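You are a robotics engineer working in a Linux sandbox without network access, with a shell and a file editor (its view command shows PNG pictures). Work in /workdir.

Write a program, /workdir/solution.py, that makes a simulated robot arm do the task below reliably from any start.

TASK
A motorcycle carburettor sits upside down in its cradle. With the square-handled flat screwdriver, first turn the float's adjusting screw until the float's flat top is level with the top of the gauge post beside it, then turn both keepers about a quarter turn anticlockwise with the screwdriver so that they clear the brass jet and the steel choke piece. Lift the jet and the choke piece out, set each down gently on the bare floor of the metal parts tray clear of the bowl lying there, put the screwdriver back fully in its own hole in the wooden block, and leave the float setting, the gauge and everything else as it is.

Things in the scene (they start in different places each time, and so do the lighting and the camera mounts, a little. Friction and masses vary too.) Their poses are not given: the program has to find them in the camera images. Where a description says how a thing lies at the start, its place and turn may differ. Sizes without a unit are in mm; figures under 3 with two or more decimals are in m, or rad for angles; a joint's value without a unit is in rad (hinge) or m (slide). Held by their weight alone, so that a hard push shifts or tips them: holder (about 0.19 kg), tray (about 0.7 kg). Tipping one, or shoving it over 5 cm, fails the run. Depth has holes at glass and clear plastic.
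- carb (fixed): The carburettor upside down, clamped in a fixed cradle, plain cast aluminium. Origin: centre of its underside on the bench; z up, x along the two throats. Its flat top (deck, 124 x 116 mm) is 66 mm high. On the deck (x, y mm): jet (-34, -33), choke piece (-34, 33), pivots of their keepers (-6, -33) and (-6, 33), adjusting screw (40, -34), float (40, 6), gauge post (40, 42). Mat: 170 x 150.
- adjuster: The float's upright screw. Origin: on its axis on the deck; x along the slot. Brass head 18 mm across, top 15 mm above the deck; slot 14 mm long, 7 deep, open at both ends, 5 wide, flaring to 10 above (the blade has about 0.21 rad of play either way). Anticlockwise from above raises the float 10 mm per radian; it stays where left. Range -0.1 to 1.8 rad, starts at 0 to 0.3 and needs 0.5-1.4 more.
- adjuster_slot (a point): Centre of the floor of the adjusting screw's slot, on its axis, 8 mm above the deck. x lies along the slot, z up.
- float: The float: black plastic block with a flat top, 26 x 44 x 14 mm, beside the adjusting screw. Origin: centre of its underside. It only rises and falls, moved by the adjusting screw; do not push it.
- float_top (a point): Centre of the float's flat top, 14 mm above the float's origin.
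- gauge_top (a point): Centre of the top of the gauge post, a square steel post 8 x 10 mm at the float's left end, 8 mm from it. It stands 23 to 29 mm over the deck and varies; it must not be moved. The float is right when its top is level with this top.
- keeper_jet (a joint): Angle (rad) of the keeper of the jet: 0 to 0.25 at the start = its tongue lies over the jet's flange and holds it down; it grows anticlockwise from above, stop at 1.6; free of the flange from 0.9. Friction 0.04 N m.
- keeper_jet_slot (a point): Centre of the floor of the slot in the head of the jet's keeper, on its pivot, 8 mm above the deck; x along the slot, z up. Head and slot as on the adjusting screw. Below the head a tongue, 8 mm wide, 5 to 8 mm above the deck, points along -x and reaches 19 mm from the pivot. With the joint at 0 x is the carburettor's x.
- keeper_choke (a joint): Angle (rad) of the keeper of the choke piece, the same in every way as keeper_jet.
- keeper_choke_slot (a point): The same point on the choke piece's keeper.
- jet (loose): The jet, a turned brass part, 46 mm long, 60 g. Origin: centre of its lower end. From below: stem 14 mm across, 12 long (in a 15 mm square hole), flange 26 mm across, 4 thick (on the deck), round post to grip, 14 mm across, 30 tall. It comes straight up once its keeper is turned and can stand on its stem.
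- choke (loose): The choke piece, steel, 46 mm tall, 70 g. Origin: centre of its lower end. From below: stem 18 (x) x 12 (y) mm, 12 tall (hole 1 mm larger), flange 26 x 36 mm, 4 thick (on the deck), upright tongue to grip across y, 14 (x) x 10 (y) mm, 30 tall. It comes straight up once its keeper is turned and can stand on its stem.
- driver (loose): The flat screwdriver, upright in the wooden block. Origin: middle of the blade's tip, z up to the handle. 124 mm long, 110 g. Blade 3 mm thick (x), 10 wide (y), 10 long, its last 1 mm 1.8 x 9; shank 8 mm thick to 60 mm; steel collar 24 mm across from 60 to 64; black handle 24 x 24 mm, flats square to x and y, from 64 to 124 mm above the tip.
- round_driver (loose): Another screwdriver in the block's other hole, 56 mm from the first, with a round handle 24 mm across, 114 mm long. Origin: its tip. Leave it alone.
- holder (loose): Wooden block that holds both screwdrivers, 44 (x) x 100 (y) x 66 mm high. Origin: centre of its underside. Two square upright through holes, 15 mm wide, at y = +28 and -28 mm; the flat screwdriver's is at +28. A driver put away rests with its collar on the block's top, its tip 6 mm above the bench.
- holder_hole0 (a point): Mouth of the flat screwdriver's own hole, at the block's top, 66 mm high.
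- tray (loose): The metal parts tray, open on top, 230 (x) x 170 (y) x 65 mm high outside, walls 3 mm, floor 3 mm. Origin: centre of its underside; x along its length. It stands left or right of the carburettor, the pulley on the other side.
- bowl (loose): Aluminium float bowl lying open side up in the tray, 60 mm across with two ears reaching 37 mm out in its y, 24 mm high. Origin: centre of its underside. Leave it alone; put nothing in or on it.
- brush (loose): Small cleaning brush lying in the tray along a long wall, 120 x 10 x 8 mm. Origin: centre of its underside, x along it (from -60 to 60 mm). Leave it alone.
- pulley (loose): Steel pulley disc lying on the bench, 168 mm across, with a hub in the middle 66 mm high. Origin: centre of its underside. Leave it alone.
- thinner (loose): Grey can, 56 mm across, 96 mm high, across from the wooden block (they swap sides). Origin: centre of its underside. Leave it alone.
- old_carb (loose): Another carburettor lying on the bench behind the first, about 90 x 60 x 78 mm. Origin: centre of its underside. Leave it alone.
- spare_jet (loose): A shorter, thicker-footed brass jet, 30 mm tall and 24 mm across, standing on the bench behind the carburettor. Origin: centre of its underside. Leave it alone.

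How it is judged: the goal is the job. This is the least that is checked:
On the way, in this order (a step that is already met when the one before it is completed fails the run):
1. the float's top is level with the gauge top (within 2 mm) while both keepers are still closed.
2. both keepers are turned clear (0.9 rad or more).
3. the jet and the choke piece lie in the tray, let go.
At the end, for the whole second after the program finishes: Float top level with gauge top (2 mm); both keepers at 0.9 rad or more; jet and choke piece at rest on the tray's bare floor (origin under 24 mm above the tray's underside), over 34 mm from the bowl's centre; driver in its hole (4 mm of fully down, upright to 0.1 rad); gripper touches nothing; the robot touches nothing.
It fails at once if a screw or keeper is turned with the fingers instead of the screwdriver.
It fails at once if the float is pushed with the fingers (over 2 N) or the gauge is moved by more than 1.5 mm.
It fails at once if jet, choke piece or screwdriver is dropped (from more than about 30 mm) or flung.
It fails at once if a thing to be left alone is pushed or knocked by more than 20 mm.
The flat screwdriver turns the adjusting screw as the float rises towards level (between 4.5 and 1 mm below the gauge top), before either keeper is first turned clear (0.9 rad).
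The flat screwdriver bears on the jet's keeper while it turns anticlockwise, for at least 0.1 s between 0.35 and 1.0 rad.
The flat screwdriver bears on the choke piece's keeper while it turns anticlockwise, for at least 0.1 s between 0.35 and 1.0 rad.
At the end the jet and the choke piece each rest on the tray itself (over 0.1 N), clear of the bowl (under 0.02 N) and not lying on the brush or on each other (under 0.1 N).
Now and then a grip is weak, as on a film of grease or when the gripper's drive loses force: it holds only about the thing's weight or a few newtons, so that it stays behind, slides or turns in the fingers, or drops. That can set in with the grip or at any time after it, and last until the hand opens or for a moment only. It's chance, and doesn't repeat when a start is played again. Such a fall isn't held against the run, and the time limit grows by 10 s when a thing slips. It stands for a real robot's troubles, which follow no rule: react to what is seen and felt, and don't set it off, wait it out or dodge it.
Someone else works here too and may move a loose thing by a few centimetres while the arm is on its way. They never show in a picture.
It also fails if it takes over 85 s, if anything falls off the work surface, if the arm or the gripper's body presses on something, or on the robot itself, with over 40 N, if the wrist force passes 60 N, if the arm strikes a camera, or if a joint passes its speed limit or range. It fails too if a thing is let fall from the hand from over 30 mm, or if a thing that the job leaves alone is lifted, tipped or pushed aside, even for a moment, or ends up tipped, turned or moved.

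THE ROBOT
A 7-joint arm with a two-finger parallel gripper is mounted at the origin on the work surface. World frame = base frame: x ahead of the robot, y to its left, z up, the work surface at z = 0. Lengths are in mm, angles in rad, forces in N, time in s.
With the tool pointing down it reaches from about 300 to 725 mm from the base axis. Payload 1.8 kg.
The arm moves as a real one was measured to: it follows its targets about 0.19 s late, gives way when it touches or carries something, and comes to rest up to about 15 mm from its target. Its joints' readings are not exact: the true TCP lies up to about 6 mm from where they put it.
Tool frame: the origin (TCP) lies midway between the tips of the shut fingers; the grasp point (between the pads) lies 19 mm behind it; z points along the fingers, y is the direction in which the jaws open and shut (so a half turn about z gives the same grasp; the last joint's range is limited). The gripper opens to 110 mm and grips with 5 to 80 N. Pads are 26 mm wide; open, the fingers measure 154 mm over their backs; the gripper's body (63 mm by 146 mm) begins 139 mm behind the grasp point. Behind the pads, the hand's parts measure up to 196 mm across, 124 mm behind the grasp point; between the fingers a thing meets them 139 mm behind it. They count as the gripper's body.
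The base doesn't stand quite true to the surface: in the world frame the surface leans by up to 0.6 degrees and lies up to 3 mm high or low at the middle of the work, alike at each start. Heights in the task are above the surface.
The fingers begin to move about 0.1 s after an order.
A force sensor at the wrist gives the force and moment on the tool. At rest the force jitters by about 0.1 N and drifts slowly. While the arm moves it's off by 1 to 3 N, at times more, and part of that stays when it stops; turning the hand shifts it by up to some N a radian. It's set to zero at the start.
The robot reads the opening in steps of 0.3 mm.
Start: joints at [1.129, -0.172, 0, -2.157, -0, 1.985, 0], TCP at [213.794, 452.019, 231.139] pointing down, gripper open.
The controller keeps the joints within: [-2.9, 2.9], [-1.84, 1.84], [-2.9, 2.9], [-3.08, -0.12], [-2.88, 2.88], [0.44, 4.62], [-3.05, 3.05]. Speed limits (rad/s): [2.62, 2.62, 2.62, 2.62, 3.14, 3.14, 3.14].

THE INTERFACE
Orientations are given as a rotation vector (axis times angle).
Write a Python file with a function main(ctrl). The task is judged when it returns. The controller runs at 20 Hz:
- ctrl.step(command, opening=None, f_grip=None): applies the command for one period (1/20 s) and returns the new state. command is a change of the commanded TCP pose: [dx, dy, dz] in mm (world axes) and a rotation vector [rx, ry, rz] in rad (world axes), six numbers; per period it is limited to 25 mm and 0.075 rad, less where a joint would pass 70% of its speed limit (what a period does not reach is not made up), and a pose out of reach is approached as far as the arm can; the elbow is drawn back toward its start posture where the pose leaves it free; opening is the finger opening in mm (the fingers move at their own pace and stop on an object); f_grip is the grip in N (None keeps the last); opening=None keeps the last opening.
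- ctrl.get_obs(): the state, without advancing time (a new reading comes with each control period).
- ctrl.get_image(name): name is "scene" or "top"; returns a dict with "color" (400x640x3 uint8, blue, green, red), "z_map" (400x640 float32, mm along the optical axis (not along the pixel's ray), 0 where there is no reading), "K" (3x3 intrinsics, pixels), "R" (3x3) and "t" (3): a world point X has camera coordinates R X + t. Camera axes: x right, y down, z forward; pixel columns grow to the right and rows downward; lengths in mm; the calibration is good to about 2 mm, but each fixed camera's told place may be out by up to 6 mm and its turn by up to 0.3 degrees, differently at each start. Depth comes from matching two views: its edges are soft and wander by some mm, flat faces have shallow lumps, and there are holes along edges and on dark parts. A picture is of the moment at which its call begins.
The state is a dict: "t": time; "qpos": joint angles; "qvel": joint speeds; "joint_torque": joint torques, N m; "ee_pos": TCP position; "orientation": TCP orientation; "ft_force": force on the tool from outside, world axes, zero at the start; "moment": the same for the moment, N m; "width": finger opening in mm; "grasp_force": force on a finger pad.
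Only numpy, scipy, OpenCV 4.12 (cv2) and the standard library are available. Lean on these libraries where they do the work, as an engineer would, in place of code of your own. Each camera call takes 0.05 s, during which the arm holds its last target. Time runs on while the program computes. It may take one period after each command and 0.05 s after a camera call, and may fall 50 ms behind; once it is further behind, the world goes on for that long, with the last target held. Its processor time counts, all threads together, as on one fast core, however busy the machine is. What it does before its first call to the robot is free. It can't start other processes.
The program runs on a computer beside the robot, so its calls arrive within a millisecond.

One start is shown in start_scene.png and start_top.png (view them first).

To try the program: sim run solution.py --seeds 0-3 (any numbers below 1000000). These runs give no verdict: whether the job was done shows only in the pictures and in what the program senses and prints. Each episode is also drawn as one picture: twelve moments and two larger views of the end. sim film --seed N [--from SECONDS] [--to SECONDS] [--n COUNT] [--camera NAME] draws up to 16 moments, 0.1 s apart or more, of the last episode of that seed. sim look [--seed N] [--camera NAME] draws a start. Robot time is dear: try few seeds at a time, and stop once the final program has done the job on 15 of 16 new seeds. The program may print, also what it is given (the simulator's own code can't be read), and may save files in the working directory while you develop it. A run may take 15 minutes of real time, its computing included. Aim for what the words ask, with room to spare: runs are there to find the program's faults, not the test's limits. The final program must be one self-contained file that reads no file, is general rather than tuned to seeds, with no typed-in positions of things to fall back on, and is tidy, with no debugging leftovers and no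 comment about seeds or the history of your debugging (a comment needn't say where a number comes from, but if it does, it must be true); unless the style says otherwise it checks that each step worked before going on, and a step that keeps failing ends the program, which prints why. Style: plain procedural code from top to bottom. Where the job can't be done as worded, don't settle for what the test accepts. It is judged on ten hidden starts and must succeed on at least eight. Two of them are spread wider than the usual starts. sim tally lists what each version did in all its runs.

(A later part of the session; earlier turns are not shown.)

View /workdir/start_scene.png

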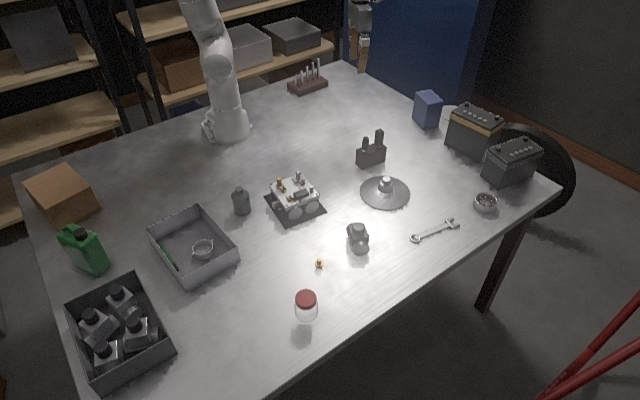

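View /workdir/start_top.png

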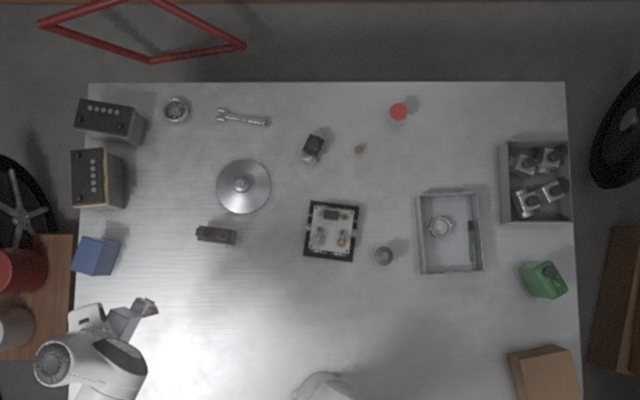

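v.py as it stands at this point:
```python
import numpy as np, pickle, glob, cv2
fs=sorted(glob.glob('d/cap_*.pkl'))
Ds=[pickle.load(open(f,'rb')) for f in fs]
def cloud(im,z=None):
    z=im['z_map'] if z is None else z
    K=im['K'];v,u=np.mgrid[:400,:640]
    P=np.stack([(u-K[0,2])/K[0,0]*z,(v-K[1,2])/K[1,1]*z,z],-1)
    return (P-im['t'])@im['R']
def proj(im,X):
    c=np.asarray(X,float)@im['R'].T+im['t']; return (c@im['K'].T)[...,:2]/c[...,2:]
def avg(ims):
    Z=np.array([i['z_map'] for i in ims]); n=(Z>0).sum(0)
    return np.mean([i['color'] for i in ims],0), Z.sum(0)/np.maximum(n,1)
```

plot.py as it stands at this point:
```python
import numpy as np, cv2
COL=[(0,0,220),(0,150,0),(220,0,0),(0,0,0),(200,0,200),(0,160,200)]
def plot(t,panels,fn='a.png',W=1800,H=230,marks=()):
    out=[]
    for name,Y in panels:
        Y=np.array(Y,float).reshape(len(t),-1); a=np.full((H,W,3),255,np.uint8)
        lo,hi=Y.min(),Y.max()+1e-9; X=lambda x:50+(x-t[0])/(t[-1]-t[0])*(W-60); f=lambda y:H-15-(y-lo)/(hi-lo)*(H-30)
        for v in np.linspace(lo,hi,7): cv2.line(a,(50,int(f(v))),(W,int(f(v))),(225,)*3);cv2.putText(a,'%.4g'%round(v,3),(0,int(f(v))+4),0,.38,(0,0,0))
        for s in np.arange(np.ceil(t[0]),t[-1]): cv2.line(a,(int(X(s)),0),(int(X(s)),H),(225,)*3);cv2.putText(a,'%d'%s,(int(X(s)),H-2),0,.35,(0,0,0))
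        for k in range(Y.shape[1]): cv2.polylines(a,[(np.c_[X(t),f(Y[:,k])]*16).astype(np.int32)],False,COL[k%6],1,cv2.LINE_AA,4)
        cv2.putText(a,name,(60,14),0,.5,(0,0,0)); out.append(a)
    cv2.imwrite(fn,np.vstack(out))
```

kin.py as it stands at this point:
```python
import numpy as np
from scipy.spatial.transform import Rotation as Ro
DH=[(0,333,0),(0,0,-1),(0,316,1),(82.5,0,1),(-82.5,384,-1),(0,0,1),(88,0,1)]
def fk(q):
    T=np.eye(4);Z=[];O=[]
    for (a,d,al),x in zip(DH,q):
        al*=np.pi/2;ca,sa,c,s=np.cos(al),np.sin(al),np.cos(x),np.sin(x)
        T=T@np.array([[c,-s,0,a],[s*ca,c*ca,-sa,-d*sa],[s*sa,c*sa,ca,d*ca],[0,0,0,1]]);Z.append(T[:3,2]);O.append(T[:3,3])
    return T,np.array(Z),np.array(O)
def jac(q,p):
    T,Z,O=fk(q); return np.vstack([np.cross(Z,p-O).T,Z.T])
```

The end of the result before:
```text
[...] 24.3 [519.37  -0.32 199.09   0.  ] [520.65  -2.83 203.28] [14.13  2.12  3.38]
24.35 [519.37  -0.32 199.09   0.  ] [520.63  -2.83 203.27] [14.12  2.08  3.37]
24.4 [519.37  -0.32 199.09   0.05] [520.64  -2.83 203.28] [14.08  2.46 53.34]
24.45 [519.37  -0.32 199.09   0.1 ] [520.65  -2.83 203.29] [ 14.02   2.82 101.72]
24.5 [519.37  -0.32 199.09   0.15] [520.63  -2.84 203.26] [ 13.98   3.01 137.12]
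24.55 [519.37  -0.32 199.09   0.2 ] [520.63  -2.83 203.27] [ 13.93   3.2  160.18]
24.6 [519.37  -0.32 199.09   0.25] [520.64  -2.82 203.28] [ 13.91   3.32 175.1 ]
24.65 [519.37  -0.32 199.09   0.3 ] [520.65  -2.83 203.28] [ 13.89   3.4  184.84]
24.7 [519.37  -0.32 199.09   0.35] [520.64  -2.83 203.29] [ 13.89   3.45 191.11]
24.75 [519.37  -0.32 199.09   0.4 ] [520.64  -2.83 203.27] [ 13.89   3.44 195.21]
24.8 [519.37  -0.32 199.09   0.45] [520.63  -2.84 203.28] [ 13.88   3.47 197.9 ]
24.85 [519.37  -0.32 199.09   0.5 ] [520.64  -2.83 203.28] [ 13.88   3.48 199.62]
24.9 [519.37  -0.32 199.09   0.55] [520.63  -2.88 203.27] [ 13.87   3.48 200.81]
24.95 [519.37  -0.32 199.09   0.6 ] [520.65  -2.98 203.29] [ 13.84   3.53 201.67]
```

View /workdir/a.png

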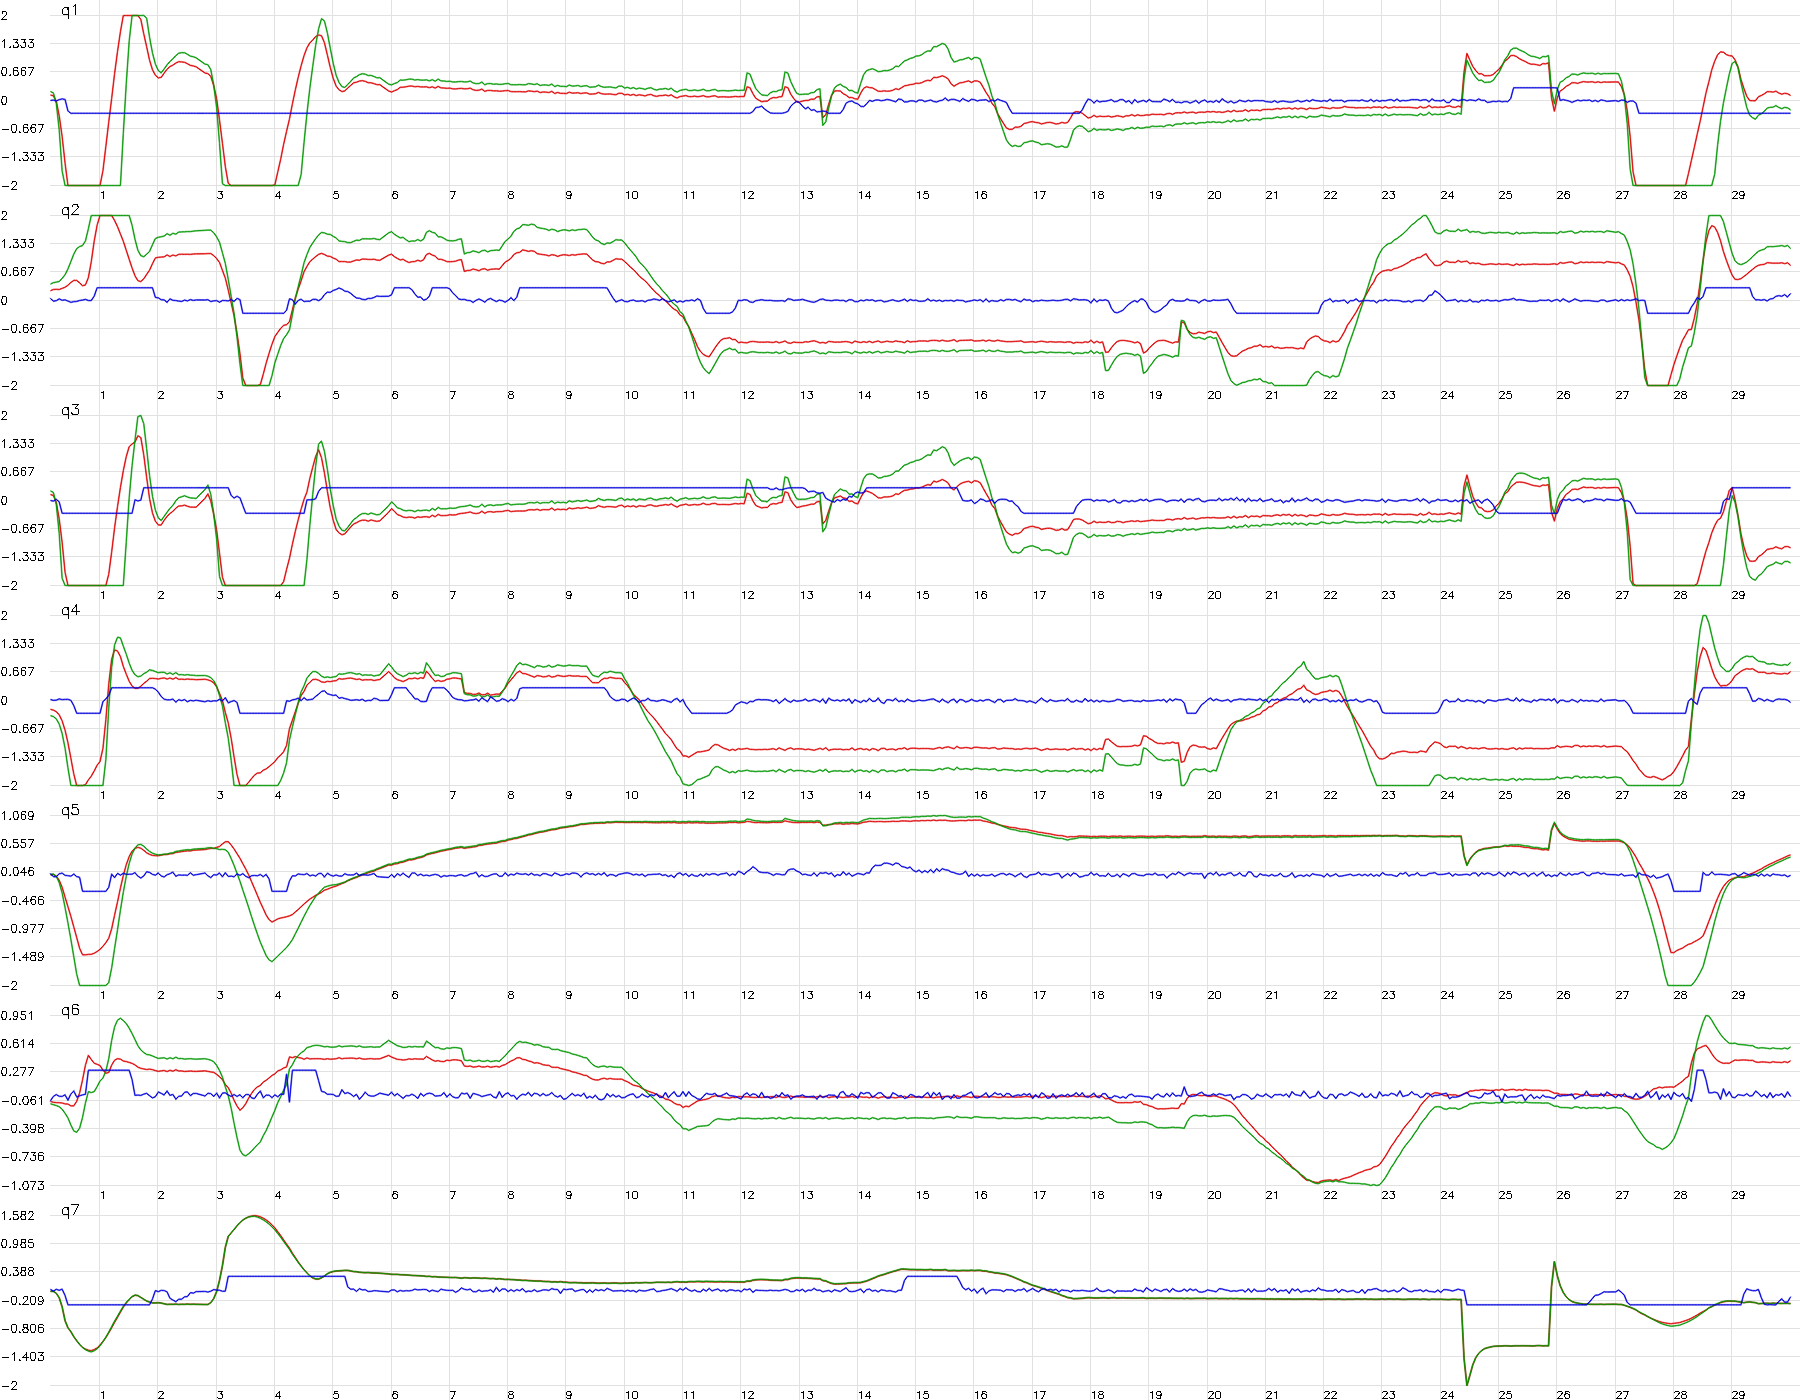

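```bash
cd /workdir; cat > e2.py <<'E'
import numpy as np, pickle
from scipy.spatial.transform import Rotation as Ro
DH=[(0,333,0),(0,0,-1),(0,316,1),(82.5,0,1),(-82.5,384,-1),(0,0,1),(88,0,1)]
def axes(q):
    T=np.eye(4);Z=[];O=[]
    for (a,d,al),x in zip(DH,q):
        al*=np.pi/2;ca,sa,c,s=np.cos(al),np.sin(al),np.cos(x),np.sin(x)
        T=T@np.array([[c,-s,0,a],[s*ca,c*ca,-sa,-d*sa],[s*sa,c*sa,ca,d*ca],[0,0,0,1]]);Z.append(T[:3,2]);O.append(T[:3,3])
    return np.array(Z),np.array(O)
KQ=np.diag([40,30,50,25,35,25,10.]);KX=np.diag([400e-6]*3+[15]*3)
FR=np.array([.45,1.0,.45,.83,.95,.7,.32]);BI=np.array([0,0,0,-.3,0,-.3,.05])
def down(y): return Ro.from_euler('z',y)*Ro.from_rotvec([np.pi,0,0])
def main(ctrl):
    o=ctrl.get_obs(); L=[]; I=[]
    c=np.r_[o['ee_pos'],1.129]; cp=o['ee_pos'].copy(); cR=Ro.from_rotvec(o['orientation']); H=[c]*5; integ=np.zeros(6)
    G=dict(kp=.5,ki=2,fc=.85,lam=5,w0=.01); tip=np.array([0,0,90.]); c=c-[0,0,90,0];H=[c]*5
    def st(n,**k):
        nonlocal c,o,cp,cR,integ
        H.append(n.copy()); R=Ro.from_rotvec(o['orientation']); p=o['ee_pos']+R.apply(tip)
        rd=.8*H[-5]+.2*H[-4]
        e=np.r_[rd[:3]-p,(down(rd[3])*R.inv()).as_rotvec()]
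        v=(n-c)*20; v=np.r_[v[:3],0,0,v[3]]
        Z,O=axes(o['qpos']); jac=lambda x:np.vstack([np.cross(Z,x-O).T,Z.T])
        J=jac(p);Jf=jac(O[6]+107*Z[6]);Ji=np.linalg.pinv(J)
        w=Ji@(v+G['lam']*e)+o['qvel']-Ji@J@o['qvel']
        tau=BI+G['fc']*FR*np.clip(w/G['w0'],-1,1)
        integ+=G['ki']*.05*np.clip(e,[-2]*3+[-.005]*3,[2]*3+[.005]*3)*(np.linalg.norm(v[:3])<60 and abs(v[5])<1.2)
        u=J@np.linalg.solve(Jf.T@KX@Jf+KQ,tau)+G['kp']*e+integ
        Rn=Ro.from_rotvec(u[3:])*down(n[3]); pn=n[:3]+u[:3]-Rn.apply(tip)
        d=np.r_[pn-cp,(Rn*cR.inv()).as_rotvec()]
        d/=max(1,np.linalg.norm(d[:3])/24.5,np.linalg.norm(d[3:])/.074)
        cp=cp+d[:3];cR=Ro.from_rotvec(d[3:])*cR
        o=ctrl.step(d,**k); c=n.copy(); L.append((c,o,e,u,integ.copy(),p))
    def mv(g,T,hold=1.0,lin=False):
        a=c.copy(); g=np.array(g,float); N=max(1,int(T*20))
        for i in range(1,N+1):
            s=i/N; s=s if lin else s*s*(3-2*s); st(a+(g-a)*s)
        for i in range(int(hold*20)): st(c)
    def im(): I.append((ctrl.get_obs(),[ctrl.get_image('scene') for i in range(4)]))
    st(c,opening=50)
    for g,yaw in ((dict(kp=.5,ki=2,fc=.85,lam=5,w0=.01),0),(dict(kp=0,ki=2,fc=.85,lam=3,w0=.01),1.57),(dict(kp=.5,ki=3,fc=.7,lam=5,w0=.02),.78)):
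        G.update(g)
        mv([520,0,130,yaw],2.0,1.2);im()
        mv(c+[30,20,0,0],.5,.7); mv(c+[0,0,-15,0],1,.3,True); mv(c+[-15,0,0,0],1,.3,True); mv(c+[0,-15,0,0],1,.3,True)
        mv(c+[0,0,0,1.2],1.2,.4); mv([420,-300,130,1.57],1.5,.8);im()
    pickle.dump((L,I),open('/workdir/d/e2.pkl','wb'))
E
sim run e2.py --seeds 2
cat > v6.py <<'E'
from v import *; from plot import *
L,I=pickle.load(open('d/e2.pkl','rb'))
g=lambda k:np.array([l[1][k] for l in L]); t=g('t'); a=lambda i:np.array([l[i] for l in L])
plot(t,[('e',np.clip(a(2)[:,:3],-5,5)),('er',np.clip(a(2)[:,3:],-.03,.03)),('u',np.clip(a(3)[:,:3],-20,20)),('i',a(4)[:,:3]),('v',np.clip(np.gradient(a(5),axis=0)*20,-30,30)),('F',g('ft_force'))])
E
python3 v6.py
```

View /workdir/a.png

```text
seed 2: ran (39.21 s, 0.06 s of it while the program computed)
  peaks (forces smoothed over 0.04 s; joint_speed as a share of its limit): {'wrist_N': 1.54, 'joint_speed': 0.47}
seed 2 drawn, picture: /workdir/pics/film_8_2.png
1 run
```

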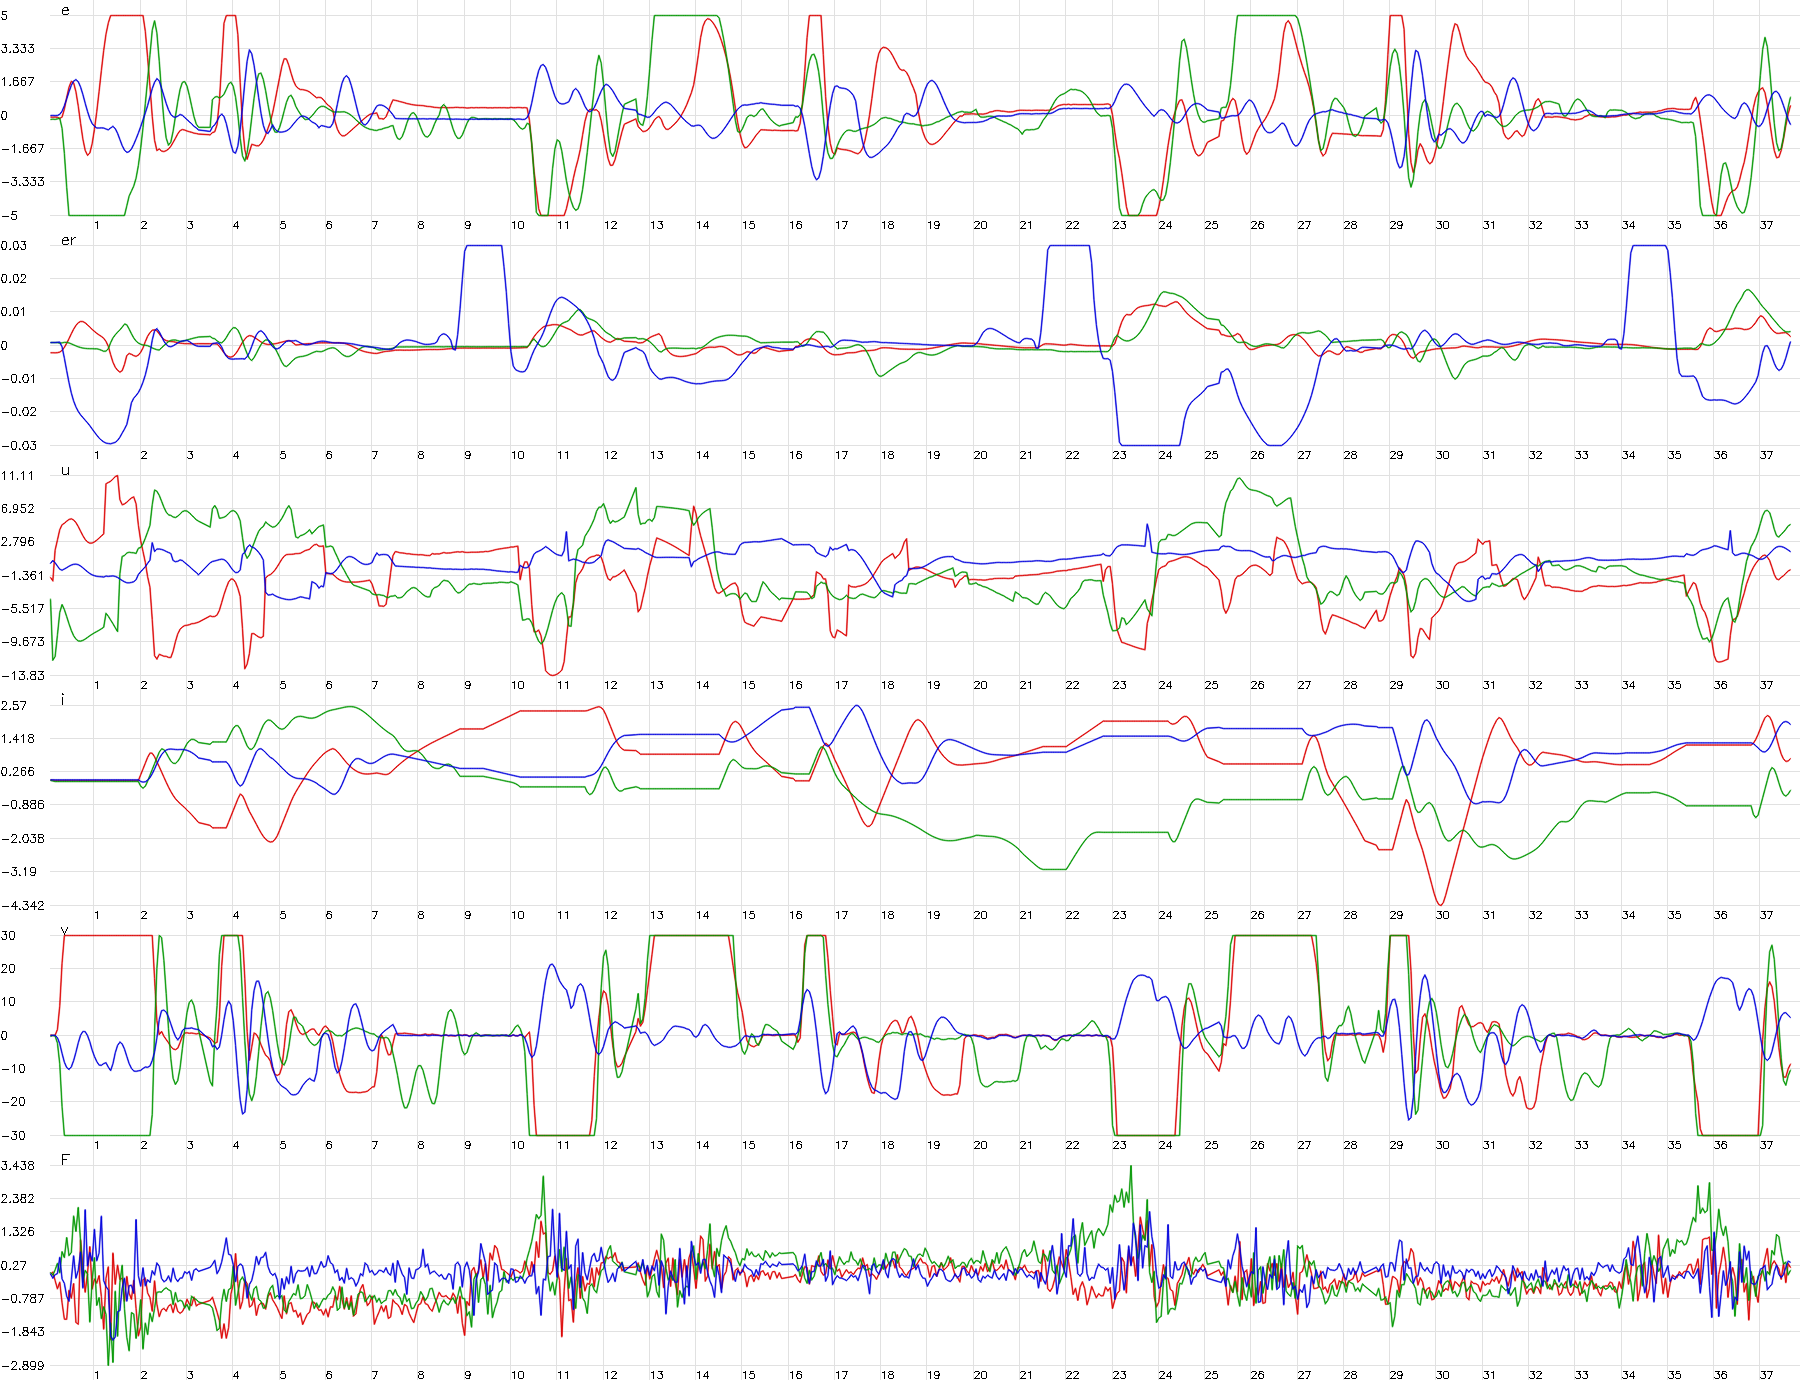

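```bash
cd /workdir; which gcc cc g++; cat > idn.py <<'E'
from v import *; from plot import *; from kin import *
from scipy.optimize import least_squares
np.set_printoptions(precision=3,suppress=True,linewidth=150)
def down(y): return Ro.from_euler('z',y)*Ro.from_rotvec([np.pi,0,0])
Q0=np.array([1.129,-0.172,0,-2.157,0,1.985,0])
def tcp(q):
    T,_,_=fk(q); return T[:3,3]+348.3*T[:3,2],Ro.from_matrix(T[:3,:3])
def ikstep(qc,p,R,k=.02,s=1000.):
    S=np.r_[[1/s]*3,[1]*3]
    for i in range(3):
        a,b=tcp(qc); J=S[:,None]*jac(qc,a); Ji=np.linalg.pinv(J)
        qc=qc+Ji@(S*np.r_[p-a,(R*b.inv()).as_rotvec()])+(k*(np.eye(7)-Ji@J)@(Q0-qc) if i==0 else 0)
    return qc
MS=[4.97,.647,3.23,3.59,1.226,1.667,.735+1.3]
CM=np.array([[4,2,-48],[-3,-29,3],[28,39,-67],[-53,104,27],[-12,41,-38],[60,-14,-11],[4,-2,150]])
def mass(q):
    T=np.eye(4);Z=[];O=[];M=np.zeros((7,7))
    for i,((a,d,al),x) in enumerate(zip(DH,q)):
        al*=np.pi/2;ca,sa,c,s=np.cos(al),np.sin(al),np.cos(x),np.sin(x)
        T=T@np.array([[c,-s,0,a],[s*ca,c*ca,-sa,-d*sa],[s*sa,c*sa,ca,d*ca],[0,0,0,1]]);Z.append(T[:3,2]);O.append(T[:3,3])
        p=T[:3,:3]@CM[i]+T[:3,3]; J=np.zeros((3,7));J[:,:i+1]=np.cross(Z,p-np.array(O)).T/1000;W=np.zeros((3,7));W[:,:i+1]=np.array(Z).T
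        M+=MS[i]*(J.T@J+.005*W.T@W)
    return M
def load():
    out=[]
    for n in (1,2):
        L,I=pickle.load(open('d/e%d.pkl'%n,'rb')); g=lambda k:np.array([l[1][k] for l in L]); t=g('t')
        p0,R0=tcp(Q0); o0=I[0][0] if n==1 else Ds[0]['obs']
        cp=o0['ee_pos'].copy();cR=Ro.from_rotvec(o0['orientation']);qc=Q0.copy();QC=[];P,R=p0,R0;prev=np.r_[cp,1.129]
        for l in L:
            c=l[0]
            if n==1: d=np.r_[c[:3]-prev[:3],0,0,c[3]-prev[3]];prev=c
            else:
                u=l[3];Rn=Ro.from_rotvec(u[3:])*down(c[3]);pn=c[:3]+u[:3]-Rn.apply([0,0,90.]);d=np.r_[pn-cp,(Rn*cR.inv()).as_rotvec()]
                d/=max(1,np.linalg.norm(d[:3])/24.5,np.linalg.norm(d[3:])/.074);cp=cp+d[:3];cR=Ro.from_rotvec(d[3:])*cR
            P=P+d[:3];R=Ro.from_rotvec(d[3:])*R;qc=ikstep(qc,P,R);QC.append(qc)
        QC=np.array(QC);T=np.arange(t[0],t[-1],.05);ii=np.searchsorted(t,T+.01)-1
        f=lambda a:np.array([np.interp(T,t,x) for x in a.T]).T
        out.append((T,QC[ii],f(g('qpos')),f(g('qvel'))))
    return out
if __name__=='__main__':
    D=load();pickle.dump(D,open('d/idn.pkl','wb'))
    T,QC,Q,V=D[1]
    plot(T,[('q%d'%(k+1),np.c_[np.clip(QC[:,k]-Q[:,k]-.19*V[:,k],-.05,.05),np.clip(V[:,k],-.01,.01)]) for k in range(7)],H=200)
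E
python3 idn.py
```

View /workdir/a.png

```text
which: no gcc in (/usr/local/sbin:/usr/local/bin:/usr/sbin:/usr/bin:/sbin:/bin)
which: no cc in (/usr/local/sbin:/usr/local/bin:/usr/sbin:/usr/bin:/sbin:/bin)
which: no g++ in (/usr/local/sbin:/usr/local/bin:/usr/sbin:/usr/bin:/sbin:/bin)
```

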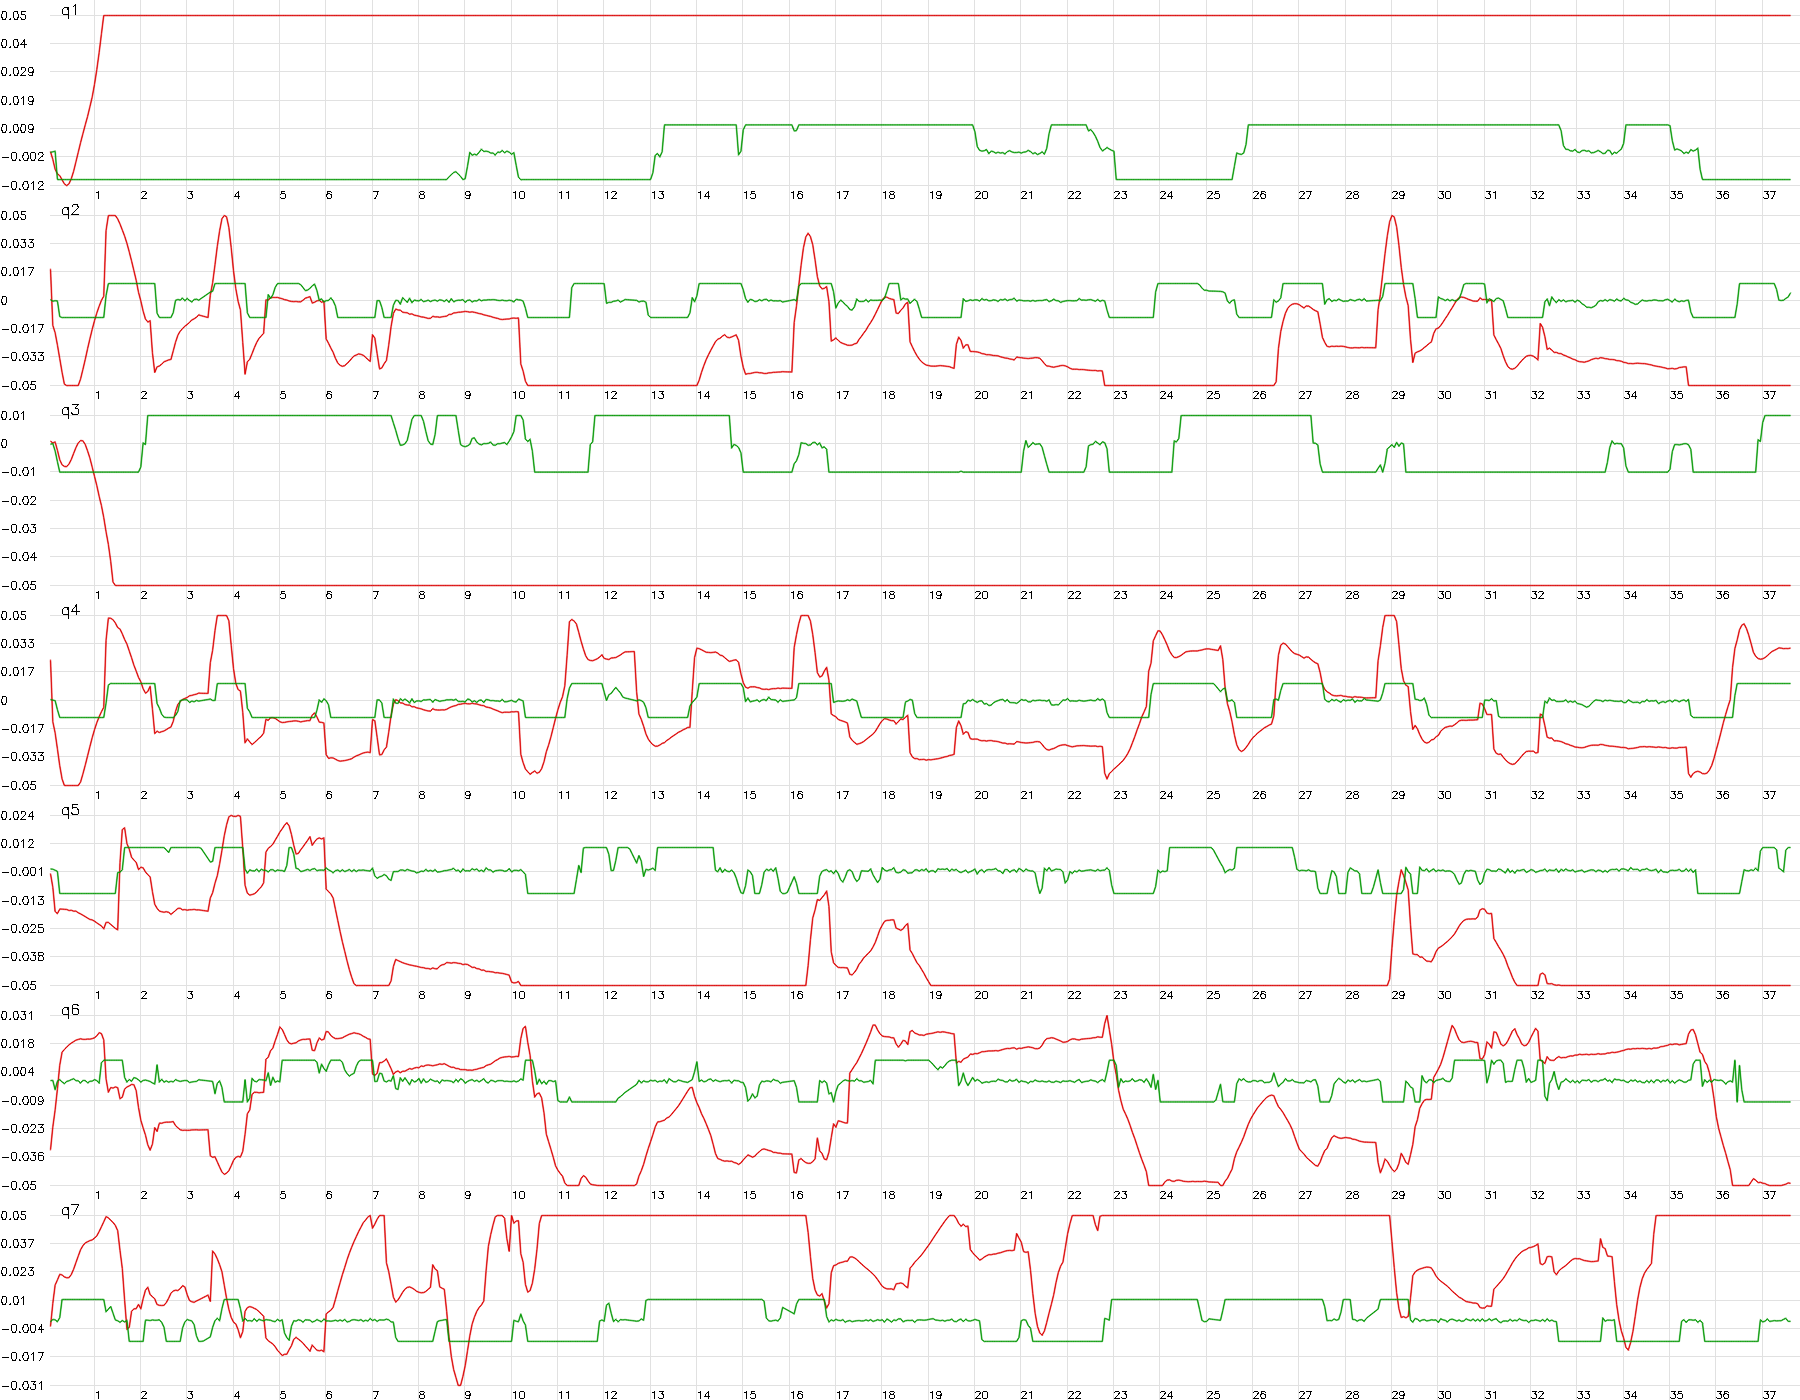

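```bash
cd /workdir; sed -i 's/@(Q0-qc)/@((Q0-qc)*[0,0,1,0,0,0,0])/; s/k=.02,s=1000./k=None,s=1000./; s/^    S=np.r_\[\[1\/s\]/    k=KN[0];S=np.r_[[1\/s]/; s/^Q0=/KN=[.05];Q0=/' idn.py
cat > idn2.py <<'E'
import idn
from idn import *
best=None
for k in (.03,.04,.05,.06):
    idn.KN[0]=k; D=load(); r=[np.std((QC-Q-.19*V)[:,2]-(QC-Q-.19*V)[:,0]) for T,QC,Q,V in D]; print(k,r)
    if best is None or sum(r)<best[0]: best=(sum(r),D)
D=best[1];pickle.dump(D,open('d/idn.pkl','wb'))
S=np.diag([1e-3]*3+[1]*3)
X=[]
for T,QC,Q,V in D:
    A=np.gradient(V,axis=0)*20; Vs=V
    J=np.array([S@jac(q,tcp(q)[0]-241.3*tcp(q)[1].as_matrix()[:,2]) for q in Q]); M=np.array([mass(q) for q in Q])
    mv=(np.abs(V)>.006)&(np.roll(V,1,0)*np.sign(V)>.003)&(np.roll(V,-1,0)*np.sign(V)>.003)
    X.append((QC,np.roll(QC,1,0),np.roll(QC,2,0),Q,V,A,J,M,mv&(np.arange(len(T))>3)[:,None]))
QC,QC1,QC2,Q,V,A,J,M,mv=[np.concatenate(x) for x in zip(*X)]
def tau(x):
    kx,kr,a,b,dx,dr=x[:6];kq=x[6:13];dq=x[13:20]
    e=(1-a-b)*QC+a*QC1+b*QC2-Q
    f=np.einsum('nij,nj->ni',J,e)*([kx]*3+[kr]*3)-np.einsum('nij,nj->ni',J,V)*([dx]*3+[dr]*3)
    return np.einsum('nij,ni->nj',J,f)+kq*e-dq*V-np.einsum('nij,nj->ni',M,A)-x[34]*A
x0=np.r_[400,15,.5,.2,37,2,40,30,50,25,35,25,10,4,6,5,5,3,2,1,.45,1,.45,.83,.95,.7,.32,np.zeros(7),.1]
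def res(x):
    r=tau(x)-x[20:27]*np.sign(V)-x[27:34]
    return np.r_[r[mv],(x[6:13]/x0[6:13]-1)*30]
s=least_squares(res,x0,loss='soft_l1',f_scale=.1,x_scale=np.abs(x0)+.1);x=s.x
print(x[:6],x[6:13],x[13:20],x[20:27],x[27:],np.median(np.abs(s.fun)),sep='\n');np.save('d/par.npy',x)
ta=tau(x);T=np.arange(len(ta))*.05
plot(T,[('q%d'%(k+1),np.c_[np.clip(ta[:,k],-2,2),np.clip(V[:,k]*30,-.3,.3)]) for k in range(7)],H=200)
E
python3 idn2.py
```

View /workdir/a.png

```text
0.03 [np.float64(0.021318317221859336), np.float64(0.027297856833000622)]
0.04 [np.float64(0.021376995609467993), np.float64(0.03362156175840413)]
0.05 [np.float64(0.04497173983544037), np.float64(0.06970970135558623)]
0.06 [np.float64(0.06404400441297116), np.float64(0.098717760483991)]
[333.329  11.068   0.208   0.316  44.31    1.733]
[ 3.684 24.392  0.796 20.431 34.825 24.959  9.99 ]
[ 0.044  6.118 -0.309  4.256  3.646  2.111  1.461]
[ 0.111  0.814 -0.07   0.723  0.735  0.719  0.308]
[ 0.135 -0.108  0.067 -0.211 -0.081 -0.247  0.065  0.094]
0.056492622997487696
```

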